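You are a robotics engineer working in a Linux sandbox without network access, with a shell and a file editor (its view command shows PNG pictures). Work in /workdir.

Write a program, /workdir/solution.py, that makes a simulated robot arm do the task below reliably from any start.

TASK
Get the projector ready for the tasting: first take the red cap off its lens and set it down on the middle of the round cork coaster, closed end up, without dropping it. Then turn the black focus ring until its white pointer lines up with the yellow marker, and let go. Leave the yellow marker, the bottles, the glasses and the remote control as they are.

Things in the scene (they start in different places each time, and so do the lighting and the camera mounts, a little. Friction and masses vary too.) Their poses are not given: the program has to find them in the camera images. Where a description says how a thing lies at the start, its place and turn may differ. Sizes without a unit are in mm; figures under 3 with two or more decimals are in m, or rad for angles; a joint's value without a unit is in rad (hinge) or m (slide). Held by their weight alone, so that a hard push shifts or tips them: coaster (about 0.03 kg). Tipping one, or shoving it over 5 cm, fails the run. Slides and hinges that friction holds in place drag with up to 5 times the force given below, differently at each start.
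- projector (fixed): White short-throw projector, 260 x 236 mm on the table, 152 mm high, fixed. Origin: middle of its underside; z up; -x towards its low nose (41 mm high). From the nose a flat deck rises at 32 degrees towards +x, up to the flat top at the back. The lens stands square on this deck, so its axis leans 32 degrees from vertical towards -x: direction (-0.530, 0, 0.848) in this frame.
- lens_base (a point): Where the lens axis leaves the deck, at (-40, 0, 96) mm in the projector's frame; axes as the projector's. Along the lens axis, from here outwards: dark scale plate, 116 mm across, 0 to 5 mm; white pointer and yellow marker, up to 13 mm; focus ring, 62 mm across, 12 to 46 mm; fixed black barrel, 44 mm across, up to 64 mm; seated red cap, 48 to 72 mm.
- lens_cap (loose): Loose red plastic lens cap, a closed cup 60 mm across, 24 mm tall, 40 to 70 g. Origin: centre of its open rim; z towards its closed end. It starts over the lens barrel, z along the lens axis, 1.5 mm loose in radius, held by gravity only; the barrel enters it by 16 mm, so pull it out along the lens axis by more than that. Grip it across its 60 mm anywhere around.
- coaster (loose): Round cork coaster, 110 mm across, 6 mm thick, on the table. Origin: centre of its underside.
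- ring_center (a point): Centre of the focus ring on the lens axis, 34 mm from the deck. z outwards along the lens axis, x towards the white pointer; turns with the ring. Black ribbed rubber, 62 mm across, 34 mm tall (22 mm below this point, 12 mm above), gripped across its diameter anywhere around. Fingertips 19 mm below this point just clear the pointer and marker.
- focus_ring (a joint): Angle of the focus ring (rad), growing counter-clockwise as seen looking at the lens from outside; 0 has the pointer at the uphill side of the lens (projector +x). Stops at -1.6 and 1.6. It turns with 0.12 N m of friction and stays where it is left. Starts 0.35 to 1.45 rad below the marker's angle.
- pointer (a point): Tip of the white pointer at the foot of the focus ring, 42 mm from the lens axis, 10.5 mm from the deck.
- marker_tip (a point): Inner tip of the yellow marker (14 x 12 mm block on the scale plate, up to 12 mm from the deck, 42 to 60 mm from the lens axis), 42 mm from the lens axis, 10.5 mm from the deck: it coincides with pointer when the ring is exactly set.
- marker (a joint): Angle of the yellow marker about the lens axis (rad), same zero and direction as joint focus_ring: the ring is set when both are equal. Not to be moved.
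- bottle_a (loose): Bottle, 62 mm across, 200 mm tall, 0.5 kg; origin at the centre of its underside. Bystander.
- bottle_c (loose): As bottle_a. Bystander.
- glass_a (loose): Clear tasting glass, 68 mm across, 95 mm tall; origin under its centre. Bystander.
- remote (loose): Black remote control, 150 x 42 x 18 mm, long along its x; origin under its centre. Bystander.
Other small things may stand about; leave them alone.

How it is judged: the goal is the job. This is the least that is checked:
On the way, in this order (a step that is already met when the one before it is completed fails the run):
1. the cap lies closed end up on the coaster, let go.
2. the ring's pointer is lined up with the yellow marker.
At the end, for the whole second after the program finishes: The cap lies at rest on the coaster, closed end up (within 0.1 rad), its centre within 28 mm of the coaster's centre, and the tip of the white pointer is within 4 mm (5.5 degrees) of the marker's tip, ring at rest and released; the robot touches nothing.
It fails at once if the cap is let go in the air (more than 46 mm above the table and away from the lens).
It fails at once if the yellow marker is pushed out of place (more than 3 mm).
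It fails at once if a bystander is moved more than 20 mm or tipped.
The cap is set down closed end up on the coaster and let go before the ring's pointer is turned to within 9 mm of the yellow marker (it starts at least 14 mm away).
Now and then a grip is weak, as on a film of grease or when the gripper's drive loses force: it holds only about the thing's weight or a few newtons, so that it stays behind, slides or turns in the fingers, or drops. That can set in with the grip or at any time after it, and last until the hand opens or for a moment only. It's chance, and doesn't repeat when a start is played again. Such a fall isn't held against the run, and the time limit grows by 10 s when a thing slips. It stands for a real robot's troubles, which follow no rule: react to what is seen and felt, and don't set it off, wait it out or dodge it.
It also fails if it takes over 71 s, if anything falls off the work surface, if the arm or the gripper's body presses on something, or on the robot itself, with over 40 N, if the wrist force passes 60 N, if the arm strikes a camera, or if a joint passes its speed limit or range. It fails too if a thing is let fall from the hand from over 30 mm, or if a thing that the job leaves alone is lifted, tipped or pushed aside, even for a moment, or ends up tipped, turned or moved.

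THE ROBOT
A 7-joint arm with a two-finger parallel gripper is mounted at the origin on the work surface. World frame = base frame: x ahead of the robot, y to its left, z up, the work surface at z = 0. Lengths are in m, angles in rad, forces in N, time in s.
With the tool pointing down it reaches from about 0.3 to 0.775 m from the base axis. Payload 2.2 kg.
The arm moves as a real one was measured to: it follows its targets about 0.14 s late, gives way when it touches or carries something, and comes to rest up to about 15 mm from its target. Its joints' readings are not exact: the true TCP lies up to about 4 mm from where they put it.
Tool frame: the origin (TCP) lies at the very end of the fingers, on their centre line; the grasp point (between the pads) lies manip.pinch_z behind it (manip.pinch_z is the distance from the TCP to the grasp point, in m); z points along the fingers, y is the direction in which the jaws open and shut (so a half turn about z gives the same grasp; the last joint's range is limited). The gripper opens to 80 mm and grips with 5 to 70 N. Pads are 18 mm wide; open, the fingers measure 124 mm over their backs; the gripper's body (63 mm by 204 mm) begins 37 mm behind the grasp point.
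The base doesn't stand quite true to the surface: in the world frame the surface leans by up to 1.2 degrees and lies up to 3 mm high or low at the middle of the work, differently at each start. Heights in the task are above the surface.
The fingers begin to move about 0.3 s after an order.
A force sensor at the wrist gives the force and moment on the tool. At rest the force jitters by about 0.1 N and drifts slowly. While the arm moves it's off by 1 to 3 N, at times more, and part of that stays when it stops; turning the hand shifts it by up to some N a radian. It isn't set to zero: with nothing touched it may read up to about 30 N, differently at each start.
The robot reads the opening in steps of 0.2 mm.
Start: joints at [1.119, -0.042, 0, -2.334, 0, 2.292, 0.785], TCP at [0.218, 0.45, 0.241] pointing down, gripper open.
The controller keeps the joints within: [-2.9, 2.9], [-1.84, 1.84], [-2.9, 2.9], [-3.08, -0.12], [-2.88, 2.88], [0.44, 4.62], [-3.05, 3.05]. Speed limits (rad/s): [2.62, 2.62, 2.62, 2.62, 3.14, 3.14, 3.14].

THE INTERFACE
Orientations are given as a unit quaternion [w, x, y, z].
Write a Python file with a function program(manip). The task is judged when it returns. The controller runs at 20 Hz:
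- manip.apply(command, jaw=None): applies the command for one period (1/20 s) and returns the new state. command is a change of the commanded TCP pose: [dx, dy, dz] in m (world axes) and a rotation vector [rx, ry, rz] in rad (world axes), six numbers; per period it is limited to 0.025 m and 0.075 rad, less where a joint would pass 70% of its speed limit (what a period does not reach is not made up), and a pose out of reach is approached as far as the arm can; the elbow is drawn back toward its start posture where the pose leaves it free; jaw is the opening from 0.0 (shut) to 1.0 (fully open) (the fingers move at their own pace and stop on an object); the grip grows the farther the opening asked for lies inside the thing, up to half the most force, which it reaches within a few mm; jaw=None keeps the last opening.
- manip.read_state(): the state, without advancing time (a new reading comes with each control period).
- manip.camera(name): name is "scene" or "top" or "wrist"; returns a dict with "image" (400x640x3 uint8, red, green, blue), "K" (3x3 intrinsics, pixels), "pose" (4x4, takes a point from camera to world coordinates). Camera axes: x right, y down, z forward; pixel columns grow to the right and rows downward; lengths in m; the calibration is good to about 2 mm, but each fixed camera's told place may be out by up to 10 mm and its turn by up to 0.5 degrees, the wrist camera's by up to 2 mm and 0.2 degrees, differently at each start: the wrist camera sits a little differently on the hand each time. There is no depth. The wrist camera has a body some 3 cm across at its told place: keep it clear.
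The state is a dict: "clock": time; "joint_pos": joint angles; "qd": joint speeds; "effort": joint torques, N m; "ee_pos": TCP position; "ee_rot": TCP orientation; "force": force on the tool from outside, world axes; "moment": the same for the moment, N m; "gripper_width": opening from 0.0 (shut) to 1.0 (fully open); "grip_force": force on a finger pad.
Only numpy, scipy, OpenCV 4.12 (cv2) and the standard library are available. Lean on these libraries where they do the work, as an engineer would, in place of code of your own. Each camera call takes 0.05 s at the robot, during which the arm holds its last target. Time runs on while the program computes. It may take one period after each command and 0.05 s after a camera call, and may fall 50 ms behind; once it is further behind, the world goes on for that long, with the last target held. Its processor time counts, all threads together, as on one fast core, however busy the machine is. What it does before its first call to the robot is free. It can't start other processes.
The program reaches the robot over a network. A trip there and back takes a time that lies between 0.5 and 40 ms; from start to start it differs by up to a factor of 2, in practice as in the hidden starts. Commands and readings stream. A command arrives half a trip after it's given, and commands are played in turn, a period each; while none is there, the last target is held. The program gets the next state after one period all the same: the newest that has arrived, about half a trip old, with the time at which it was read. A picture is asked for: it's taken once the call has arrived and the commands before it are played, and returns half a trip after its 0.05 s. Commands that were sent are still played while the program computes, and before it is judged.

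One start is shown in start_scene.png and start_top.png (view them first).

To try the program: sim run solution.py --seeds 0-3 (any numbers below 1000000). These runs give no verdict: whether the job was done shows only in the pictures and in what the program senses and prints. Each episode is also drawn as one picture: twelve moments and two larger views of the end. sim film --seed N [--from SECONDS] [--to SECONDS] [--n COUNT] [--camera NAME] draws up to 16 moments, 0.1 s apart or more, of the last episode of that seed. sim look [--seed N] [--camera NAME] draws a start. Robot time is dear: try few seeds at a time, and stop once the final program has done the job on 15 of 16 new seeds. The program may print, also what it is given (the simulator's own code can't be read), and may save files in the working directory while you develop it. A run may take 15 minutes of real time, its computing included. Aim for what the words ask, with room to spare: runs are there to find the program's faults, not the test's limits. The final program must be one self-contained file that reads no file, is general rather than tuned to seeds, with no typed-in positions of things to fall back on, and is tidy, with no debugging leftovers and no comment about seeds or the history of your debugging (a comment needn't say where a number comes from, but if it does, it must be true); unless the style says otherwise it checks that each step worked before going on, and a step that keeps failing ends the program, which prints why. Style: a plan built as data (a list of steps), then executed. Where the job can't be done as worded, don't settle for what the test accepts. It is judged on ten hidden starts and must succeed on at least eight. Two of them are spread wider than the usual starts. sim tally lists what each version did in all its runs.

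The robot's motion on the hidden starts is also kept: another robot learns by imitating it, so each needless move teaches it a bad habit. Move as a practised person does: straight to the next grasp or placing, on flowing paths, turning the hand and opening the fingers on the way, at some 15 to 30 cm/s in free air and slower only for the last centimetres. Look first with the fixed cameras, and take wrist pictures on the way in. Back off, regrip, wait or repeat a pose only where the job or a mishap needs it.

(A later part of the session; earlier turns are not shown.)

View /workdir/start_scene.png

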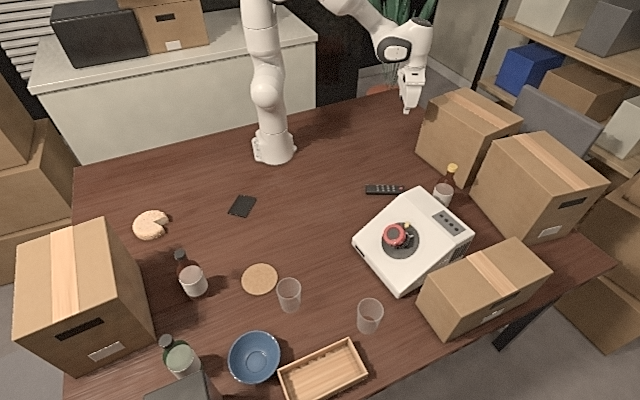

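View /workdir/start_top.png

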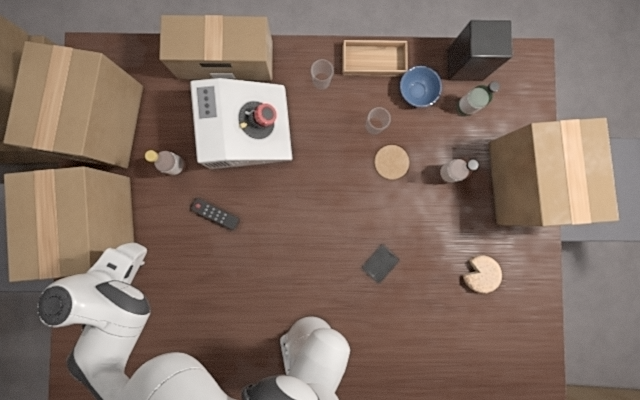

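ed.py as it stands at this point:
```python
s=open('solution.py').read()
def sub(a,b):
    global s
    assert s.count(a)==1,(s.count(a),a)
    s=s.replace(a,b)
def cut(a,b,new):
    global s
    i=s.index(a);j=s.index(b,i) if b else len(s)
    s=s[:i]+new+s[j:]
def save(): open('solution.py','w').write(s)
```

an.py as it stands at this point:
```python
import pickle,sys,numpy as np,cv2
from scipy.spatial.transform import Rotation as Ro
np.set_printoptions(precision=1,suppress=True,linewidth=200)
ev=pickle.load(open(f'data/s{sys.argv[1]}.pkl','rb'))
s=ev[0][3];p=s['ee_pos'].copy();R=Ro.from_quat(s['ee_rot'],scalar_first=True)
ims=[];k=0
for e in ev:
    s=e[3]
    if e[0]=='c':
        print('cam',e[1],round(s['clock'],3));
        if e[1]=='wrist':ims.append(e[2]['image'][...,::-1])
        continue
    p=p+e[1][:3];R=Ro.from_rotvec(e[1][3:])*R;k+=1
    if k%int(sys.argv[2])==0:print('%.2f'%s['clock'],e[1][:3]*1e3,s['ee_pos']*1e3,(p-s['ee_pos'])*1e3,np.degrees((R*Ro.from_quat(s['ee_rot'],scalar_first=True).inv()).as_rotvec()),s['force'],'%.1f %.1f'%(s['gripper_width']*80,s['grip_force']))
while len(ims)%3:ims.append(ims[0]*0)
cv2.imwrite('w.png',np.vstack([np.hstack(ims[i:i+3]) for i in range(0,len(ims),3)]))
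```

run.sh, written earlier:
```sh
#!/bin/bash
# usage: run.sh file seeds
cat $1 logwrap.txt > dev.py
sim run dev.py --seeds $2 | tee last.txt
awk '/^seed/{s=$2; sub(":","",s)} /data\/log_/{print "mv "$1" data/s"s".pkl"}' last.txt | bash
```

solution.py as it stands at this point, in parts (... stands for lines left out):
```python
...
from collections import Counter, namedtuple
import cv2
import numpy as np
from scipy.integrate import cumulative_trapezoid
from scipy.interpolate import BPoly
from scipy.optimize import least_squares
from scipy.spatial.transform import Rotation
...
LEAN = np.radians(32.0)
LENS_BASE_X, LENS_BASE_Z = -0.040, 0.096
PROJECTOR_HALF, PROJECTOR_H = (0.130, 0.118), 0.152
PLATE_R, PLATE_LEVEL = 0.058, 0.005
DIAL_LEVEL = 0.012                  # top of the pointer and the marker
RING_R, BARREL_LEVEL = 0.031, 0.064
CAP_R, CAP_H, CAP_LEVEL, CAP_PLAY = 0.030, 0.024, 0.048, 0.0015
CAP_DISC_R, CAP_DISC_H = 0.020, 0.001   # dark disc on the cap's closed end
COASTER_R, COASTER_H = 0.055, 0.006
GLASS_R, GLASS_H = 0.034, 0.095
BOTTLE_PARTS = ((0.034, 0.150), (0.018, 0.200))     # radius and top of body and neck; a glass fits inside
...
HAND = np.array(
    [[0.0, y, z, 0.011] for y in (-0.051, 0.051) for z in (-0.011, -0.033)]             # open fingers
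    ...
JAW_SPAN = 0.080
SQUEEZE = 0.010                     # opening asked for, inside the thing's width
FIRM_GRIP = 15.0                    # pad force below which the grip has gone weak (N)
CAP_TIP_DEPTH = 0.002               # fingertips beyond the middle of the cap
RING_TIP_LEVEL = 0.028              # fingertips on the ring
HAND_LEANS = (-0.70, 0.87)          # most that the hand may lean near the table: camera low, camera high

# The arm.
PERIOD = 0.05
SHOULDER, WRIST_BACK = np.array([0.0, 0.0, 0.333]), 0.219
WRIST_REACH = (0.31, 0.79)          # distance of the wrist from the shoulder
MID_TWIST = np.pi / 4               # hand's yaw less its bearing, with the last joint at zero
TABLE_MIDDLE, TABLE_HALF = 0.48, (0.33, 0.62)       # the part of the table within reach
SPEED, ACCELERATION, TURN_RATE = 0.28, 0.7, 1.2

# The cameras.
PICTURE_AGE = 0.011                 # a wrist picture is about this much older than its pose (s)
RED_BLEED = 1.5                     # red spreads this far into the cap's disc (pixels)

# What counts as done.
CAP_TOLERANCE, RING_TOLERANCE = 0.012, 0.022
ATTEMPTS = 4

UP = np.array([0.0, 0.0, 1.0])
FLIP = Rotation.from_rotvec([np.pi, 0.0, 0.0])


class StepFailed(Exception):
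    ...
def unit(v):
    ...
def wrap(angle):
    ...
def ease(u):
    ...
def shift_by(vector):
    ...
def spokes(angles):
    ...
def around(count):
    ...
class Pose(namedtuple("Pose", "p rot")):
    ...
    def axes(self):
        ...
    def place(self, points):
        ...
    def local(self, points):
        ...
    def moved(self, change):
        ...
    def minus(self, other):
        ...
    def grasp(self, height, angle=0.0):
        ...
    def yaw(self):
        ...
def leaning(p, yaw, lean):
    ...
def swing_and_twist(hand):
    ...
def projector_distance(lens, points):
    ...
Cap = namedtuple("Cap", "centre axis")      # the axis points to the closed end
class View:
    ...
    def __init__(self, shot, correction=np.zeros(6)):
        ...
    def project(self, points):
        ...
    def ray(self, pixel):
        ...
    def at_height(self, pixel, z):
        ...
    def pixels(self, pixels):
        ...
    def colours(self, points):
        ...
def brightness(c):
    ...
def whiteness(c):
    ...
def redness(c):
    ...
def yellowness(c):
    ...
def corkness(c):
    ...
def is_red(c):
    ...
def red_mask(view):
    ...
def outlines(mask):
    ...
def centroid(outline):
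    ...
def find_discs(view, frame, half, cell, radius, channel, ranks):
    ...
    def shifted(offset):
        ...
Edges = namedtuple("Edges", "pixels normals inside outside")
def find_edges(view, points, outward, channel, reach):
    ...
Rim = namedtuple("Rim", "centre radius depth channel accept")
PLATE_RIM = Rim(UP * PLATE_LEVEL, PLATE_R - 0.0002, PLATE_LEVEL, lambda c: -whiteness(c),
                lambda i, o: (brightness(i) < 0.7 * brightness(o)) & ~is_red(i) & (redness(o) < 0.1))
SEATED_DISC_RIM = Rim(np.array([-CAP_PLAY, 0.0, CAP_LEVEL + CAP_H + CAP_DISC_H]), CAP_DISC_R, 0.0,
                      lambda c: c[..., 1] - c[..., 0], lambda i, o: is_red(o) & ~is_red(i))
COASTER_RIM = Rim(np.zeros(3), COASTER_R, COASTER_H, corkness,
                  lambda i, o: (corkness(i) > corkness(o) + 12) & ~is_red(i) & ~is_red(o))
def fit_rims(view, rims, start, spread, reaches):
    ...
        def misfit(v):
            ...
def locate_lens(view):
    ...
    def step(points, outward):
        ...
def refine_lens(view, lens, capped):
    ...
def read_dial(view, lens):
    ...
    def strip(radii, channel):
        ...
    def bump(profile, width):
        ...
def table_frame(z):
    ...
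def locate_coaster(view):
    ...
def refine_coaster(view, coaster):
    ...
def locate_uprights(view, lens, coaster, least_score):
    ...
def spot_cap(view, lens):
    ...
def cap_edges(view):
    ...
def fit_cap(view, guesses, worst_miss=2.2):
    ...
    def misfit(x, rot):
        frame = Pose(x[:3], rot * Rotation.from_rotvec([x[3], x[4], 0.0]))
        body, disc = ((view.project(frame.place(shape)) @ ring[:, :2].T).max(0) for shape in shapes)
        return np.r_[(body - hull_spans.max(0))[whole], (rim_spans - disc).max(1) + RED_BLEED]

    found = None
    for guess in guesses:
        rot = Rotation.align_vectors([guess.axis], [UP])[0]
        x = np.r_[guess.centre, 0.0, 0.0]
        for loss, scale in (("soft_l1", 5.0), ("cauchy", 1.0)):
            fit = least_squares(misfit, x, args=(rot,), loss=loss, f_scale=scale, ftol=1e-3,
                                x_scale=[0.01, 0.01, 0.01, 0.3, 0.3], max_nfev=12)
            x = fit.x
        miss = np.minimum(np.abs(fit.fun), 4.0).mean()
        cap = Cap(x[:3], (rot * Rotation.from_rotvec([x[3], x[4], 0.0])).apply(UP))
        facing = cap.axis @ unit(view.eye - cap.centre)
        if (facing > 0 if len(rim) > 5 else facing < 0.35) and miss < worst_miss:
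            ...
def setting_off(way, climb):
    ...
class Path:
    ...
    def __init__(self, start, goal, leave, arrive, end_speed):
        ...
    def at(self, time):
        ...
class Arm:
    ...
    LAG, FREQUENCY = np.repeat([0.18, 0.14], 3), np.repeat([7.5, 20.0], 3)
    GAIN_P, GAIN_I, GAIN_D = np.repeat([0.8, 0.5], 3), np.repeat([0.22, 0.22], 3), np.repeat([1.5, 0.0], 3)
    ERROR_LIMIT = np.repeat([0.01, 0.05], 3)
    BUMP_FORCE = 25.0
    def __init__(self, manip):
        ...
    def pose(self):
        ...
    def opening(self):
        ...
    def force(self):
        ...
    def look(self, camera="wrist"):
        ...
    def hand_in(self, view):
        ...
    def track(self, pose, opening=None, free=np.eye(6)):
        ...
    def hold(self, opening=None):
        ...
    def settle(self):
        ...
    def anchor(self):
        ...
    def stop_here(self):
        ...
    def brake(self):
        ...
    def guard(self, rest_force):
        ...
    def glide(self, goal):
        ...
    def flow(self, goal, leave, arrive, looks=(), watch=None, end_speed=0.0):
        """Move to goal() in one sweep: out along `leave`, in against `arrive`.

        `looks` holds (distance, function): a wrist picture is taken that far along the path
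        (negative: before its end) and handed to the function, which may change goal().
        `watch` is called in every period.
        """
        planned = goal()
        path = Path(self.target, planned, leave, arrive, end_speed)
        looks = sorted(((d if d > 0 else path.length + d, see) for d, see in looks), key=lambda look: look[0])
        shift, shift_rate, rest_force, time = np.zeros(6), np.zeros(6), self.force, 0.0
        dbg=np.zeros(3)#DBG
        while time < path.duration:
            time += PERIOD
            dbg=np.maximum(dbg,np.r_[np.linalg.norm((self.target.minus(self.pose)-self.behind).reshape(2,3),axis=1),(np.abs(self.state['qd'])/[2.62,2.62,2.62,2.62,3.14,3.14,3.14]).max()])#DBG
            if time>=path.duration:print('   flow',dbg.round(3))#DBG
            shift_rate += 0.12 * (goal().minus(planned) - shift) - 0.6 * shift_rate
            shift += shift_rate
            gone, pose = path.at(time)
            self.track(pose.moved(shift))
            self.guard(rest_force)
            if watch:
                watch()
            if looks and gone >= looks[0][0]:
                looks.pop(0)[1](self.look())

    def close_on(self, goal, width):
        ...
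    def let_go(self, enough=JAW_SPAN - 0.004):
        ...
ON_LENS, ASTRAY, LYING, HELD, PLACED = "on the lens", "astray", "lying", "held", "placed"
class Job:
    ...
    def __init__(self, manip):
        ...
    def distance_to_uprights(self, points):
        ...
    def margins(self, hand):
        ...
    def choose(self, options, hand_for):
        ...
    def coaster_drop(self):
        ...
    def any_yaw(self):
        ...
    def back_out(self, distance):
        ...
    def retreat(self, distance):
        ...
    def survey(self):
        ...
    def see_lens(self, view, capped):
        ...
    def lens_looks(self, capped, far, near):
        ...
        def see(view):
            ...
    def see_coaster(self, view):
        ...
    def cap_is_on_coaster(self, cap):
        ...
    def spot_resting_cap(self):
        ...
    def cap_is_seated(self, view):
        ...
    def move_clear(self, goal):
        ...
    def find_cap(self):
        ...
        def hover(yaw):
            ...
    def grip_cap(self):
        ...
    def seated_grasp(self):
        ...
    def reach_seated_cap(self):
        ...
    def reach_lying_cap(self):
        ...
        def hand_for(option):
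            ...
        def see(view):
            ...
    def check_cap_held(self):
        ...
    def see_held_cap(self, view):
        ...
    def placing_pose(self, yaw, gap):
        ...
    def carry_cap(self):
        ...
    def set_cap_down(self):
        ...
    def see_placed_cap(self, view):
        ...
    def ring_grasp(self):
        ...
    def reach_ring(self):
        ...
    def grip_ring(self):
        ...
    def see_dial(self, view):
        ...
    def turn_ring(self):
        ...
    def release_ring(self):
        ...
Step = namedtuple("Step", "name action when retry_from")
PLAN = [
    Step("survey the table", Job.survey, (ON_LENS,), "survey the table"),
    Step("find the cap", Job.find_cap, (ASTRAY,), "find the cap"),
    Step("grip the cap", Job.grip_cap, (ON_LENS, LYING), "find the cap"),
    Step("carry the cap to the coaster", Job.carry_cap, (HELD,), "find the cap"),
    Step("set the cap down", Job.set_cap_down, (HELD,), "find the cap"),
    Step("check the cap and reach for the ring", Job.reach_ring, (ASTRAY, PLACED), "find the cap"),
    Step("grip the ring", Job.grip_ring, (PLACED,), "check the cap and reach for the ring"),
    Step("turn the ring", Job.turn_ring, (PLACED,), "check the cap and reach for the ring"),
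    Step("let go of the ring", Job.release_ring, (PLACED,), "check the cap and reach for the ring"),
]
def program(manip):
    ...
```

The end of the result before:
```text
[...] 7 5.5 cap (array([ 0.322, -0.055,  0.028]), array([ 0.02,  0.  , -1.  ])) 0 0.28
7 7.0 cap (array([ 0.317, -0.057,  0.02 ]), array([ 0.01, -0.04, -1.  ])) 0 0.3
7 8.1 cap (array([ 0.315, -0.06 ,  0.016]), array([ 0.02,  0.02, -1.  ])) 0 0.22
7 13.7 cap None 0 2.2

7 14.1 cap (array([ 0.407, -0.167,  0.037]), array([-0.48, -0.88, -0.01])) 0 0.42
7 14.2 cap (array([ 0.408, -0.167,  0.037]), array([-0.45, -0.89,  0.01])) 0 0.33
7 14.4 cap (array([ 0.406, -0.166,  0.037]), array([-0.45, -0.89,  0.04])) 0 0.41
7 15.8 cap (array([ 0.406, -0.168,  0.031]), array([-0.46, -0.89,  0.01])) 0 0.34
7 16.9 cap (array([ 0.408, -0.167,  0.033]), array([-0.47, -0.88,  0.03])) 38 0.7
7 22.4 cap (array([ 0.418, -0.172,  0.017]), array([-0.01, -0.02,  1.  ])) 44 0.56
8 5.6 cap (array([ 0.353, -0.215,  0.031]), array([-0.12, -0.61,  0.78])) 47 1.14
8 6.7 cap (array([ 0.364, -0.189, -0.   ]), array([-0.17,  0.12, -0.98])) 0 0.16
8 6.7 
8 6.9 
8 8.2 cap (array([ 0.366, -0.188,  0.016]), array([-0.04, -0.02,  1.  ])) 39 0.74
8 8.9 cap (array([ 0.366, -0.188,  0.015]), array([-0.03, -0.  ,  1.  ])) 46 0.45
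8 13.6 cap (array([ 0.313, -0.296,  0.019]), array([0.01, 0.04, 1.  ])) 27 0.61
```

```bash
cd /workdir; sed -i 's/facing < 0.35/facing < 0.1/' solution.py; (cat solution.py; cat <<'E'

_track=Arm.track; _F=dict(on=True,seen=False)
def track(self,pose,opening=None,free=np.eye(6)):
    if _F['on'] and opening is not None:
        if opening<.06: opening=.059; _F['seen']=True
        elif _F['seen']: _F['on']=False
    _track(self,pose,opening,free)
Arm.track=track
E
) > f.py; ./run.sh f.py 10 | grep -v -e contrast -e share;  ./run.sh solution.py 179,219 | grep -v -e contrast -e share
```

```text
seed 10: ran (15.05 s, 0.09 s of it while the program computed)
  printed:
    survey [ 0.539 -0.004  0.096] 0.7 249 [ 0.376 -0.228  0.006] 0.262
    -- survey the table 0.0
    lens (array([ 0.538 , -0.0052,  0.0924]), 0.713, 31.9)
    lens (array([ 0.5378, -0.0068,  0.0938]), 0.709, 31.9)
       flow [0.018 0.043 0.631]
    closed [0.4 1.5 0.7] 59.6 21.8
    -- grip the cap 4.21
    room 0.091 20 0.56
    cap (array([ 0.4011, -0.1752,  0.1666]), array([-0.12, -0.14,  0.98])) 31 1.09
    held [-0.0011 -0.0013 -0.0025] [ 0.02  0.02 -1.  ]
    coaster [ 0.37643948 -0.23266987  0.00500475]
       flow [0.015 0.075 0.651]
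    -- carry the cap to the coaster 6.47
    touch [ 0.0018 -0.0004  0.0105]
    -- set the cap down 7.32
    coaster [ 0.3752415  -0.23504272  0.00292469]
    cap (array([ 0.3788, -0.235 ,  0.015 ]), array([ 0.03, -0.01,  1.  ])) 42 0.47
    lens (array([ 0.537 , -0.0096,  0.0938]), 0.709, 31.9)
    lens (array([ 0.5386, -0.0086,  0.0955]), 0.71, 31.9)
       flow [0.014 0.021 0.461]
    -- check the cap and reach for the ring 9.73
    closed [0.6 0.1 1.2] 61.2 35.0
    -- grip the ring 10.33
    dial [-0.615  0.328]
    dial [-0.367  0.318]
    dial [0.015 0.324]
    dial [0.303 0.342]
    dial [0.336 0.342]
    -- turn the ring 12.29
    dial [0.341 0.345]
    -- let go of the ring 13.7
    Done: the cap is on the coaster, the pointer 0.2 degrees from the marker.
    data/log_9418103223.pkl
seed 10 drawn, picture: /workdir/pics/film_33_10.png
1 run
seed 179: ran (16.55 s, 0.06 s of it while the program computed)
  printed:
    survey [0.584 0.086 0.096] 0.64 237 [ 0.54  -0.308  0.006] 0.126
    -- survey the table 0.0
    lens (array([0.5785, 0.0932, 0.0846]), 0.68, 32.0)
    lens (array([0.577 , 0.093 , 0.0882]), 0.661, 31.4)
       flow [0.04  0.032 0.696]
    closed [1.  0.5 0.4] 59.4 35.0
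    -- grip the cap 4.22
    room 0.027 20 0.96
    cap (array([ 0.5325, -0.29  ,  0.1906]), array([-0.02,  0.08,  1.  ])) 25 0.8
    held [-0.0014 -0.0005 -0.0048] [ 0.07 -0.01 -1.  ]
    coaster [ 0.53127287 -0.30296055  0.00185139]
       flow [0.025 0.075 0.717]
    -- carry the cap to the coaster 7.33
    touch [0.0018 0.0017 0.0101]
    -- set the cap down 8.22
    coaster [ 0.53184092 -0.30345631  0.00474612]
    cap (array([ 0.5338, -0.3054,  0.0144]), array([0.03, 0.06, 1.  ])) 27 0.67
    lens (array([0.5772, 0.0965, 0.0834]), 0.662, 31.4)
    lens (array([0.5768, 0.0909, 0.0872]), 0.662, 31.4)
       flow [0.018 0.039 0.63 ]
    -- check the cap and reach for the ring 11.53
    closed [ 0.4 -0.1  3.2] 61.2 35.0
    -- grip the ring 12.13
    dial [-0.736  0.382]
    dial [-0.477  0.389]
    dial [0.107 0.404]
    dial [0.402 0.413]
    -- turn the ring 13.79
    dial [0.433 0.422]
    -- let go of the ring 15.19
    Done: the cap is on the coaster, the pointer 0.6 degrees from the marker.
    data/log_9446289427.pkl
seed 219: ran (17.11 s, 0.1 s of it while the program computed)
  printed:
    survey [0.534 0.18  0.096] 2.23 210 [ 0.528 -0.296  0.006] 0.144
    -- survey the table 0.0
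    lens (array([0.5399, 0.1786, 0.0962]), 2.219, 32.2)
    lens (array([0.5408, 0.1782, 0.0982]), 2.219, 32.4)
       flow [0.019 0.025 0.568]
    closed [-2.4  0.4  2.4] 59.4 35.0
    -- grip the cap 3.82
    room 0.031 20 0.77
    cap (array([ 0.5241, -0.2836,  0.2017]), array([0.  , 0.03, 1.  ])) 29 0.92
    held [-0.0005  0.0006 -0.0052] [ 0.04  0.   -1.  ]
    coaster [ 0.53365197 -0.30885683  0.00273036]
       flow [0.014 0.029 0.192]
    -- carry the cap to the coaster 7.17
    touch [ 0.0015 -0.0017  0.0077]
    -- set the cap down 8.12
    coaster [ 5.33323383e-01 -3.08474947e-01 -3.67635050e-04]
    cap (array([ 0.5374, -0.3108,  0.0126]), array([-0.,  0.,  1.])) 44 0.43
    lens (array([0.5413, 0.1745, 0.0972]), 2.219, 32.4)
    lens (array([0.5414, 0.1753, 0.0979]), 2.22, 32.4)
       flow [0.014 0.023 0.196]
    -- check the cap and reach for the ring 11.73
    closed [ 0.   0.1 -0. ] 61.2 35.0
    -- grip the ring 12.33
    dial [-0.732  0.29 ]
    dial [-0.473  0.284]
    dial [-0.001  0.308]
    dial [0.303 0.332]
    dial [0.331 0.333]
    -- turn the ring 14.35
    dial [0.325 0.328]
    -- let go of the ring 15.75
    Done: the cap is on the coaster, the pointer 0.2 degrees from the marker.
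    data/log_9442591605.pkl
seed 179 drawn, picture: /workdir/pics/film_35_179.png
seed 219 drawn, picture: /workdir/pics/film_35_219.png
2 run
```

```bash
cd /workdir; cat > edit.py <<'E'
from ed import *
sub("0.012, 0.022","0.012, 0.028")
sub("SPEED, ACCELERATION,","JOINT_SPEEDS = np.array([2.62, 2.62, 2.62, 2.62, 3.14, 3.14, 3.14])\nSPEED, ACCELERATION,")
sub('''        shift, shift_rate, rest_force, time = np.zeros(6), np.zeros(6), self.force, 0.0
''','''        shift, shift_rate = np.zeros((2, 6))        # blends in the changes of the goal
        rest_force, time, tempo = self.force, 0.0, 1.0
''')
sub('''            time += PERIOD
''','''            load = np.max(np.abs(self.state["qd"]) / JOINT_SPEEDS)
            tempo += 0.35 * (np.interp(load, [0.48, 0.7], [1.0, 0.45]) - tempo)     # spare a hurrying joint
            time += tempo * PERIOD
''')
save()
E
python3 edit.py; (cat solution.py; cat <<'E'

_track=Arm.track; _F=dict(on=True,seen=False)
def track(self,pose,opening=None,free=np.eye(6)):
    if _F['on'] and opening is not None:
        if opening<.06: opening=.0597; _F['seen']=True
        elif _F['seen']: _F['on']=False
    _track(self,pose,opening,free)
Arm.track=track
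E
) > f.py; ./run.sh f.py 179 | grep -v -e contrast -e 'share 0'; python3 an.py 179 2 | sed -n 1,75p | cut -c1-130
```

```text
seed 179: ran (18.25 s, 0.06 s of it while the program computed)
  peaks (forces smoothed over 0.04 s; joint_speed as a share of its limit): {'wrist_N': 8.77, 'joint_speed': 0.7}
  printed:
    survey [0.584 0.086 0.096] 0.64 237 [ 0.54  -0.308  0.006] 0.126
    -- survey the table 0.0
    lens (array([0.5785, 0.0932, 0.0846]), 0.68, 32.0)
    lens (array([0.5771, 0.093 , 0.088 ]), 0.662, 31.4)
       flow [0.035 0.032 0.696]
    closed [1.2 0.3 2. ] 60.1 11.1
    -- grip the cap 4.22
    room 0.027 20 0.96
    'carry the cap to the coaster' failed at 4.3 s: the grip went weak with the cap still on the lens.
    closed [0.4 1.2 1.3] 59.6 35.0
    -- grip the cap 5.67
    room 0.026 20 0.96
    cap (array([ 0.5311, -0.2947,  0.1881]), array([-0.03,  0.08,  1.  ])) 27 0.83
    held [-0.0022 -0.0005 -0.0058] [ 0.06 -0.02 -1.  ]
    coaster [ 0.53125954 -0.30301697  0.00173921]
       flow [0.023 0.08  0.702]
    -- carry the cap to the coaster 8.97
    touch [0.0023 0.0008 0.0092]
    -- set the cap down 9.88
    coaster [ 0.53183837 -0.30332344  0.00424245]
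    cap (array([ 0.534 , -0.3072,  0.0146]), array([0.03, 0.06, 1.  ])) 27 0.78
    lens (array([0.5771, 0.0968, 0.0827]), 0.662, 31.4)
    lens (array([0.5769, 0.0912, 0.087 ]), 0.662, 31.4)
       flow [0.018 0.038 0.626]
    -- check the cap and reach for the ring 13.23
    closed [0.4 0.1 2.9] 61.2 35.0
    -- grip the ring 13.83
    dial [-0.74   0.386]
    dial [-0.48   0.391]
    dial [0.105 0.404]
    dial [0.403 0.413]
    -- turn the ring 15.49
    dial [0.433 0.421]
    -- let go of the ring 16.89
    Done: the cap is on the coaster, the pointer 0.7 degrees from the marker.
    data/log_9492965411.pkl
seed 179 drawn, picture: /workdir/pics/film_36_179.png
1 run
cam wrist 0.05
cam top 0.108
cam scene 0.158
0.32 [ 1.  -1.1  0.6] [218.2 449.6 240.9] [ 1.9 -2.2  1.2] [ 0. -0.  0.] [-12.   -9.4  -2.2] 80.0 0.0
0.42 [ 2.7 -3.3  1.8] [218.8 449.2 240.9] [ 6.4 -7.9  4.6] [ 0.  -0.   0.1] [-12.4  -9.6  -2.2] 80.0 0.0
0.52 [ 3.  -4.5  2.5] [222.3 447.5 241. ] [  8.9 -14.7   9.3] [ 0.1 -0.1  0.4] [-12.9  -9.   -2.3] 80.0 0.0
0.62 [ 4.  -6.1  2.9] [229.  443.4 241.7] [  9.5 -21.9  14.3] [ 0.2 -0.4  0.4] [-12.5  -9.5  -2.5] 80.0 0.0
0.72 [ 5.9 -8.2  3. ] [238.1 435.7 244.7] [ 11.1 -29.4  17.3] [ 0.5 -0.8  0.2] [-11.8  -8.7  -2.2] 80.0 0.0
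0.82 [  7.5 -10.9   3.3] [249.6 423.8 250. ] [ 14.  -38.1  18.4] [ 0.8 -1.5 -0.1] [-12.6  -8.   -2.1] 80.0 0.0
0.92 [  7.  -11.3   2.8] [264.7 406.5 256.9] [ 13.3 -43.3  17.4] [ 1.1 -2.  -0.5] [-12.6  -7.3  -1.7] 80.0 0.0
1.02 [  7.2 -11.2   2.3] [281.  383.9 264.4] [ 11.7 -43.2  14.7] [ 1.7 -2.5 -0.8] [-12.4  -8.7  -2.8] 80.0 0.0
1.12 [  7.1 -11.4   1.7] [297.  359.  271.7] [ 10.1 -40.9  11.2] [ 2.4 -3.  -1. ] [-11.9 -10.1  -1.4] 80.0 0.0
1.22 [  7.1 -11.6   1.3] [312.3 334.6 277.7] [  9.  -39.7   8. ] [ 2.6 -3.3 -1.2] [-11.7  -9.4  -1. ] 80.0 0.0
1.32 [  7.1 -11.7   0.9] [326.7 310.3 281.6] [  8.7 -38.7   6.2] [ 2.7 -3.5 -1.4] [-12.2  -9.8  -1.9] 80.0 0.0
1.42 [  7.1 -11.6   0.5] [340.5 286.1 284. ] [  9.1 -37.8   5.1] [ 2.8 -3.6 -1.5] [-13. -10.  -2.] 80.0 0.0
1.52 [  7.3 -11.6   0. ] [354.4 262.  285.2] [  9.7 -36.9   4.1] [ 2.9 -3.6 -1.7] [-12.1 -10.1  -1.7] 80.0 0.0
1.62 [  7.4 -11.5  -0.5] [368.3 237.8 285.7] [ 10.6 -35.8   2.8] [ 2.8 -3.5 -1.7] [-12.8  -8.9  -2.2] 80.0 0.0
1.72 [  7.5 -11.3  -1.1] [382.5 213.7 285.3] [ 11.4 -34.4   1.2] [ 2.8 -3.4 -1.8] [-13.   -8.9  -2.8] 80.0 0.0
1.82 [  7.7 -11.   -1.8] [397.  189.3 284. ] [ 12.3 -32.2  -0.7] [ 2.9 -3.  -1.8] [-12.8 -10.   -2.5] 80.0 0.0
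1.92 [  8.  -10.7  -2.6] [411.3 165.  281.6] [ 13.8 -29.4  -3.2] [ 3.3 -2.5 -1.9] [-12.3 -10.1  -2.2] 80.0 0.0
2.02 [  8.6 -10.3  -3.9] [423.8 142.1 279.5] [ 18.2 -27.2  -8.2] [ 3.1 -2.  -1.9] [-12.6 -10.6  -1.8] 80.0 0.0
2.12 [ 9.  -9.3 -5.3] [436.3 119.2 276.6] [ 23.6 -23.6 -15.2] [ 2.3 -1.6 -1.8] [-12.4 -10.1  -2.5] 80.0 0.0
2.22 [ 9.3 -7.9 -6.8] [449.2  97.2 269.7] [ 29.1 -18.2 -21.2] [ 1.2 -1.2 -1.6] [-12.5 -10.3  -1.5] 80.0 0.0
cam wrist 2.317
2.37 [ 9.1 -5.1 -9.6] [467.1  72.5 250.2] [ 30.   -5.6 -18.7] [-0.7 -1.  -0.8] [-11.9 -10.8  -2.6] 80.0 0.0
2.47 [  7.1  -1.9 -11.5] [477.1  65.5 237.7] [ 35.6  -4.7 -27.9] [-1.  -1.4 -0.3] [-12.1  -9.8  -2.7] 80.0 0.0
2.57 [ 5.6 -0.9 -8.6] [486.5  63.5 224.9] [ 38.4  -4.6 -33.7] [-1.6 -1.6 -0.1] [-12.8 -10.5  -1.1] 80.0 0.0
cam wrist 2.675
2.73 [ 3.6 -0.6 -6.7] [499.3  64.8 207.2] [ 34.3  -7.9 -30.4] [-2.  -1.8 -0.5] [-12.1  -9.7  -2.7] 80.0 0.0
2.83 [ 3.7  0.9 -0.3] [505.7  66.2 200.2] [ 35.8  -8.2 -37. ] [-1.7 -1.7 -0.8] [-12.   -9.8  -1.8] 80.0 0.0
2.92 [ 3.5  0.1 -5.7] [512.2  66.1 192.9] [ 36.4  -7.8 -41.2] [-1.3 -1.5 -0.7] [-12.   -9.   -2.2] 80.0 0.0
3.02 [ 3.5  4.1 -5.2] [519.4  64.  184.6] [ 36.4  -0.6 -43.7] [-0.4 -1.4 -0.2] [-12.5  -9.9  -2.3] 80.0 0.0
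3.12 [ 3.3  1.6 -4.6] [526.6  64.7 176.9] [ 35.9   3.2 -45.5] [ 1.1 -1.  -0.2] [-12.6  -9.9  -1.7] 80.0 0.0
3.23 [ 3.1 -1.  -4.3] [533.   69.4 170.2] [ 35.7  -2.7 -47.5] [ 2.2 -0.7 -0.6] [-13.   -8.9  -1.9] 80.0 0.0
3.33 [ 3.1 -0.  -3.8] [538.5  72.7 163.4] [ 36.4  -6.9 -48.6] [ 2.4 -0.6 -0.9] [-12.3  -8.4  -2. ] 80.0 0.0
3.42 [ 0.   2.1 -2.8] [544.   72.2 155.8] [ 33.7  -2.8 -47.1] [ 2.  -0.7 -0.9] [-12.5  -8.9  -1.3] 80.0 0.0
3.52 [ 0.1  1.1 -2.2] [548.4  71.8 147.8] [ 28.3   0.6 -43.5] [ 1.2 -0.9 -0.8] [-11.7 -10.1  -1.8] 80.0 0.0
3.62 [ 1.1 -0.9  4.2] [550.2  73.6 140.5] [ 28.4  -2.2 -32.5] [ 0.3 -1.1 -0.8] [-11.8  -9.6  -3.3] 80.0 0.0
3.73 [ 0.4 -1.3  0.1] [551.4  75.7 137.1] [ 28.5  -6.8 -27.8] [-0.5 -1.3 -0.9] [-12.2  -9.3  -2.8] 80.0 0.0
3.83 [-1.   0.6 -1.7] [553.5  75.8 137.7] [ 24.9  -6.8 -31.5] [-0.8 -1.2 -1. ] [-11.9  -9.5  -1.8] 80.0 0.0
3.92 [-0.3  0.1  0.6] [554.5  75.3 137.3] [ 22.6  -5.9 -31.2] [-0.9 -1.  -0.9] [-12.4  -9.6  -2.3] 77.8 0.0
4.03 [ 0.  -0.8  0.8] [554.4  75.9 136.4] [ 23.   -7.6 -28.4] [-0.9 -1.  -0.8] [-12.4  -9.6  -2.3] 69.2 0.0
4.12 [0. 0. 0.] [554.6  76.3 136.4] [ 22.6  -9.1 -28.1] [-0.9 -1.  -0.9] [-11.6 -10.7  -2.6] 61.4 0.7
4.22 [0. 0. 0.] [555.   75.5 136.4] [ 22.3  -8.3 -28.1] [-0.8 -0.9 -0.8] [-12.1  -9.8  -2.7] 60.1 11.1
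4.33 [ 0.7  0.5 -1.3] [555.2  75.7 136.6] [ 22.2  -8.5 -28.3] [-0.8 -0.9 -0.8] [-12.1  -9.7  -2.7] 59.9 12.7
4.42 [0. 0. 0.] [555.4  76.1 136.8] [ 22.   -8.9 -28.5] [-0.8 -0.9 -0.8] [-12.3  -9.9  -2.7] 59.9 12.7
4.53 [0. 0. 0.] [555.5  76.  136.9] [ 21.8  -8.8 -28.6] [-0.8 -0.9 -0.8] [-12.5  -9.5  -2.6] 59.9 12.7
4.62 [0. 0. 0.] [555.7  76.1 137. ] [ 21.7  -8.9 -28.7] [-0.8 -0.9 -0.8] [-12.5  -9.5  -2.6] 59.9 12.7
4.72 [0. 0. 0.] [555.8  76.3 137.2] [ 21.6  -9.1 -28.8] [-0.8 -0.9 -0.8] [-12.5  -9.6  -2.3] 66.2 0.0
4.83 [0. 0. 0.] [555.9  76.6 137.4] [ 21.4  -9.4 -29. ] [-0.8 -0.9 -0.9] [-12.3  -9.6  -2.3] 75.7 0.0
4.92 [-0.4 -0.4  0. ] [556.   76.9 137.5] [ 20.9 -10.  -29.2] [-0.8 -0.9 -0.9] [-12.3  -9.4  -2.1] 79.4 0.0
5.03 [-1.1 -0.9 -0. ] [556.1  76.9 137.6] [ 18.6 -12.  -29.4] [-1.  -0.8 -0.9] [-12.4  -9.6  -2.1] 80.0 0.0
5.12 [-0.6 -0.4  0. ] [556.3  76.7 137.7] [ 17.1 -12.7 -29.4] [-1.1 -0.7 -0.9] [-12.4  -9.6  -2.2] 80.0 0.0
5.22 [-0.9 -0.1 -0.1] [556.5  76.  137.8] [ 15.1 -12.4 -29.9] [-1.1 -0.6 -0.9] [-12.6  -9.5  -2. ] 80.0 0.0
5.33 [-0.7  0.2  0. ] [556.3  75.  137.7] [ 13.6 -11.2 -29.9] [-1.2 -0.5 -0.8] [-12.1  -9.7  -2. ] 80.0 0.0
5.42 [-0.1 -0.   0.4] [555.6  74.5 137.1] [ 13.9 -10.6 -28.5] [-1.2 -0.5 -0.8] [-12.4  -9.9  -2.4] 77.8 0.0
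5.53 [-0.3 -0.1  0.2] [555.   74.3 136.7] [ 14.1 -10.6 -27.5] [-1.2 -0.6 -0.8] [-12.2  -9.7  -2.1] 69.2 0.0
5.62 [0. 0. 0.] [554.8  74.1 136.6] [ 13.9 -10.3 -27.3] [-1.2 -0.6 -0.8] [-11.5  -9.1  -2.2] 59.7 35.2
5.72 [-0.6 -0.5  1.3] [554.8  74.1 136.7] [ 13.3 -10.8 -26. ] [-1.2 -0.6 -0.8] [-11.9  -9.4  -2.5] 59.6 35.0
5.83 [-1.5 -1.3  3.2] [554.5  74.1 137.2] [ 11.5 -12.6 -22.1] [-1.3 -0.6 -0.8] [-12.1  -9.7  -3. ] 59.6 35.0
5.92 [-2.2 -1.9  3.8] [553.8  73.9 140.4] [  8.2 -15.9 -17.9] [-1.6 -0.3 -0.7] [-12.3  -9.6  -3.2] 59.6 35.0
6.03 [-3.1 -2.3  5. ] [552.3  72.6 147.4] [  4.  -18.9 -15.8] [-2.1  0.2 -0.6] [-11.8 -11.6  -5.2] 59.6 35.0
6.12 [-3.1 -3.5  7.4] [548.5  69.  157.4] [  1.4 -21.6 -12.3] [-2.8  0.4 -0.4] [-12.   -9.2  -3.6] 59.6 35.0
6.22 [-3.6 -8.3  7.9] [544.4  64.9 173.5] [ -1.6 -31.7 -12.7] [-4.   0.9  0.1] [-12.7  -9.   -2.9] 59.6 35.0
6.33 [-2.4 -9.1  6. ] [539.3  56.1 191.8] [ -2.1 -41.6 -17.5] [-5.4  1.3  1.2] [-12.2  -8.5  -2.5] 59.6 35.0
6.42 [-1.5 -7.   2.7] [533.4  41.2 207. ] [  0.6 -41.7 -26.1] [-6.1  1.7  2.1] [-12.2  -9.1  -2. ] 59.6 35.0
6.53 [-0.5 -6.9  2.7] [527.   22.7 215.6] [  5.5 -36.5 -29.6] [-5.7  1.5  2.6] [-12.4 -10.4  -2.1] 59.6 35.0
6.62 [ -0.3 -10.8   5.9] [521.1   5.5 219.3] [ 10.8 -38.9 -23.7] [-5.4  1.3  3.4] [-11.8  -9.1  -2.9] 59.6 35.0
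6.72 [  0.3 -12.6   3.8] [515.4 -11.  221.9] [ 16.8 -46.9 -18.4] [-5.5  1.2  4.3] [-12.6  -8.4  -2.6] 59.6 35.0
6.83 [  0.5 -13.1   2.7] [512.2 -31.6 226.2] [ 21.  -52.4 -16.7] [-5.9  1.3  5.2] [-12.   -9.3  -3.2] 59.6 35.0
6.92 [  0.8 -13.3   1.8] [511.4 -56.6 231.7] [ 23.3 -53.7 -18. ] [-6.4  1.7  5.9] [-13.3 -10.1  -2.8] 59.6 35.0
7.03 [  1.1 -13.8   0.9] [511.6 -82.5 236.9] [ 25.2 -55.2 -21.1] [-7.3  2.2  6.4] [-13.3  -9.2  -1.7] 59.6 35.0
7.12 [  1.6 -13.6   0.4] [ 511.2 -111.   238. ] [ 28.5 -54.1 -21.2] [-7.8  2.5  6.7] [-12.1  -9.1  -1.4] 59.6 35.0
7.22 [  1.9 -13.2  -0.7] [ 511.3 -138.   235. ] [ 32.  -53.6 -18.8] [-7.9  2.7  7.7] [-12.4 -10.6  -2.5] 59.6 35.0
7.33 [  2.  -11.   -0.8] [ 514.7 -161.5  234.7] [ 32.3 -53.3 -20.3] [-5.6  2.6  7.7] [-11.8 -10.1  -3.4] 59.6 35.0
```

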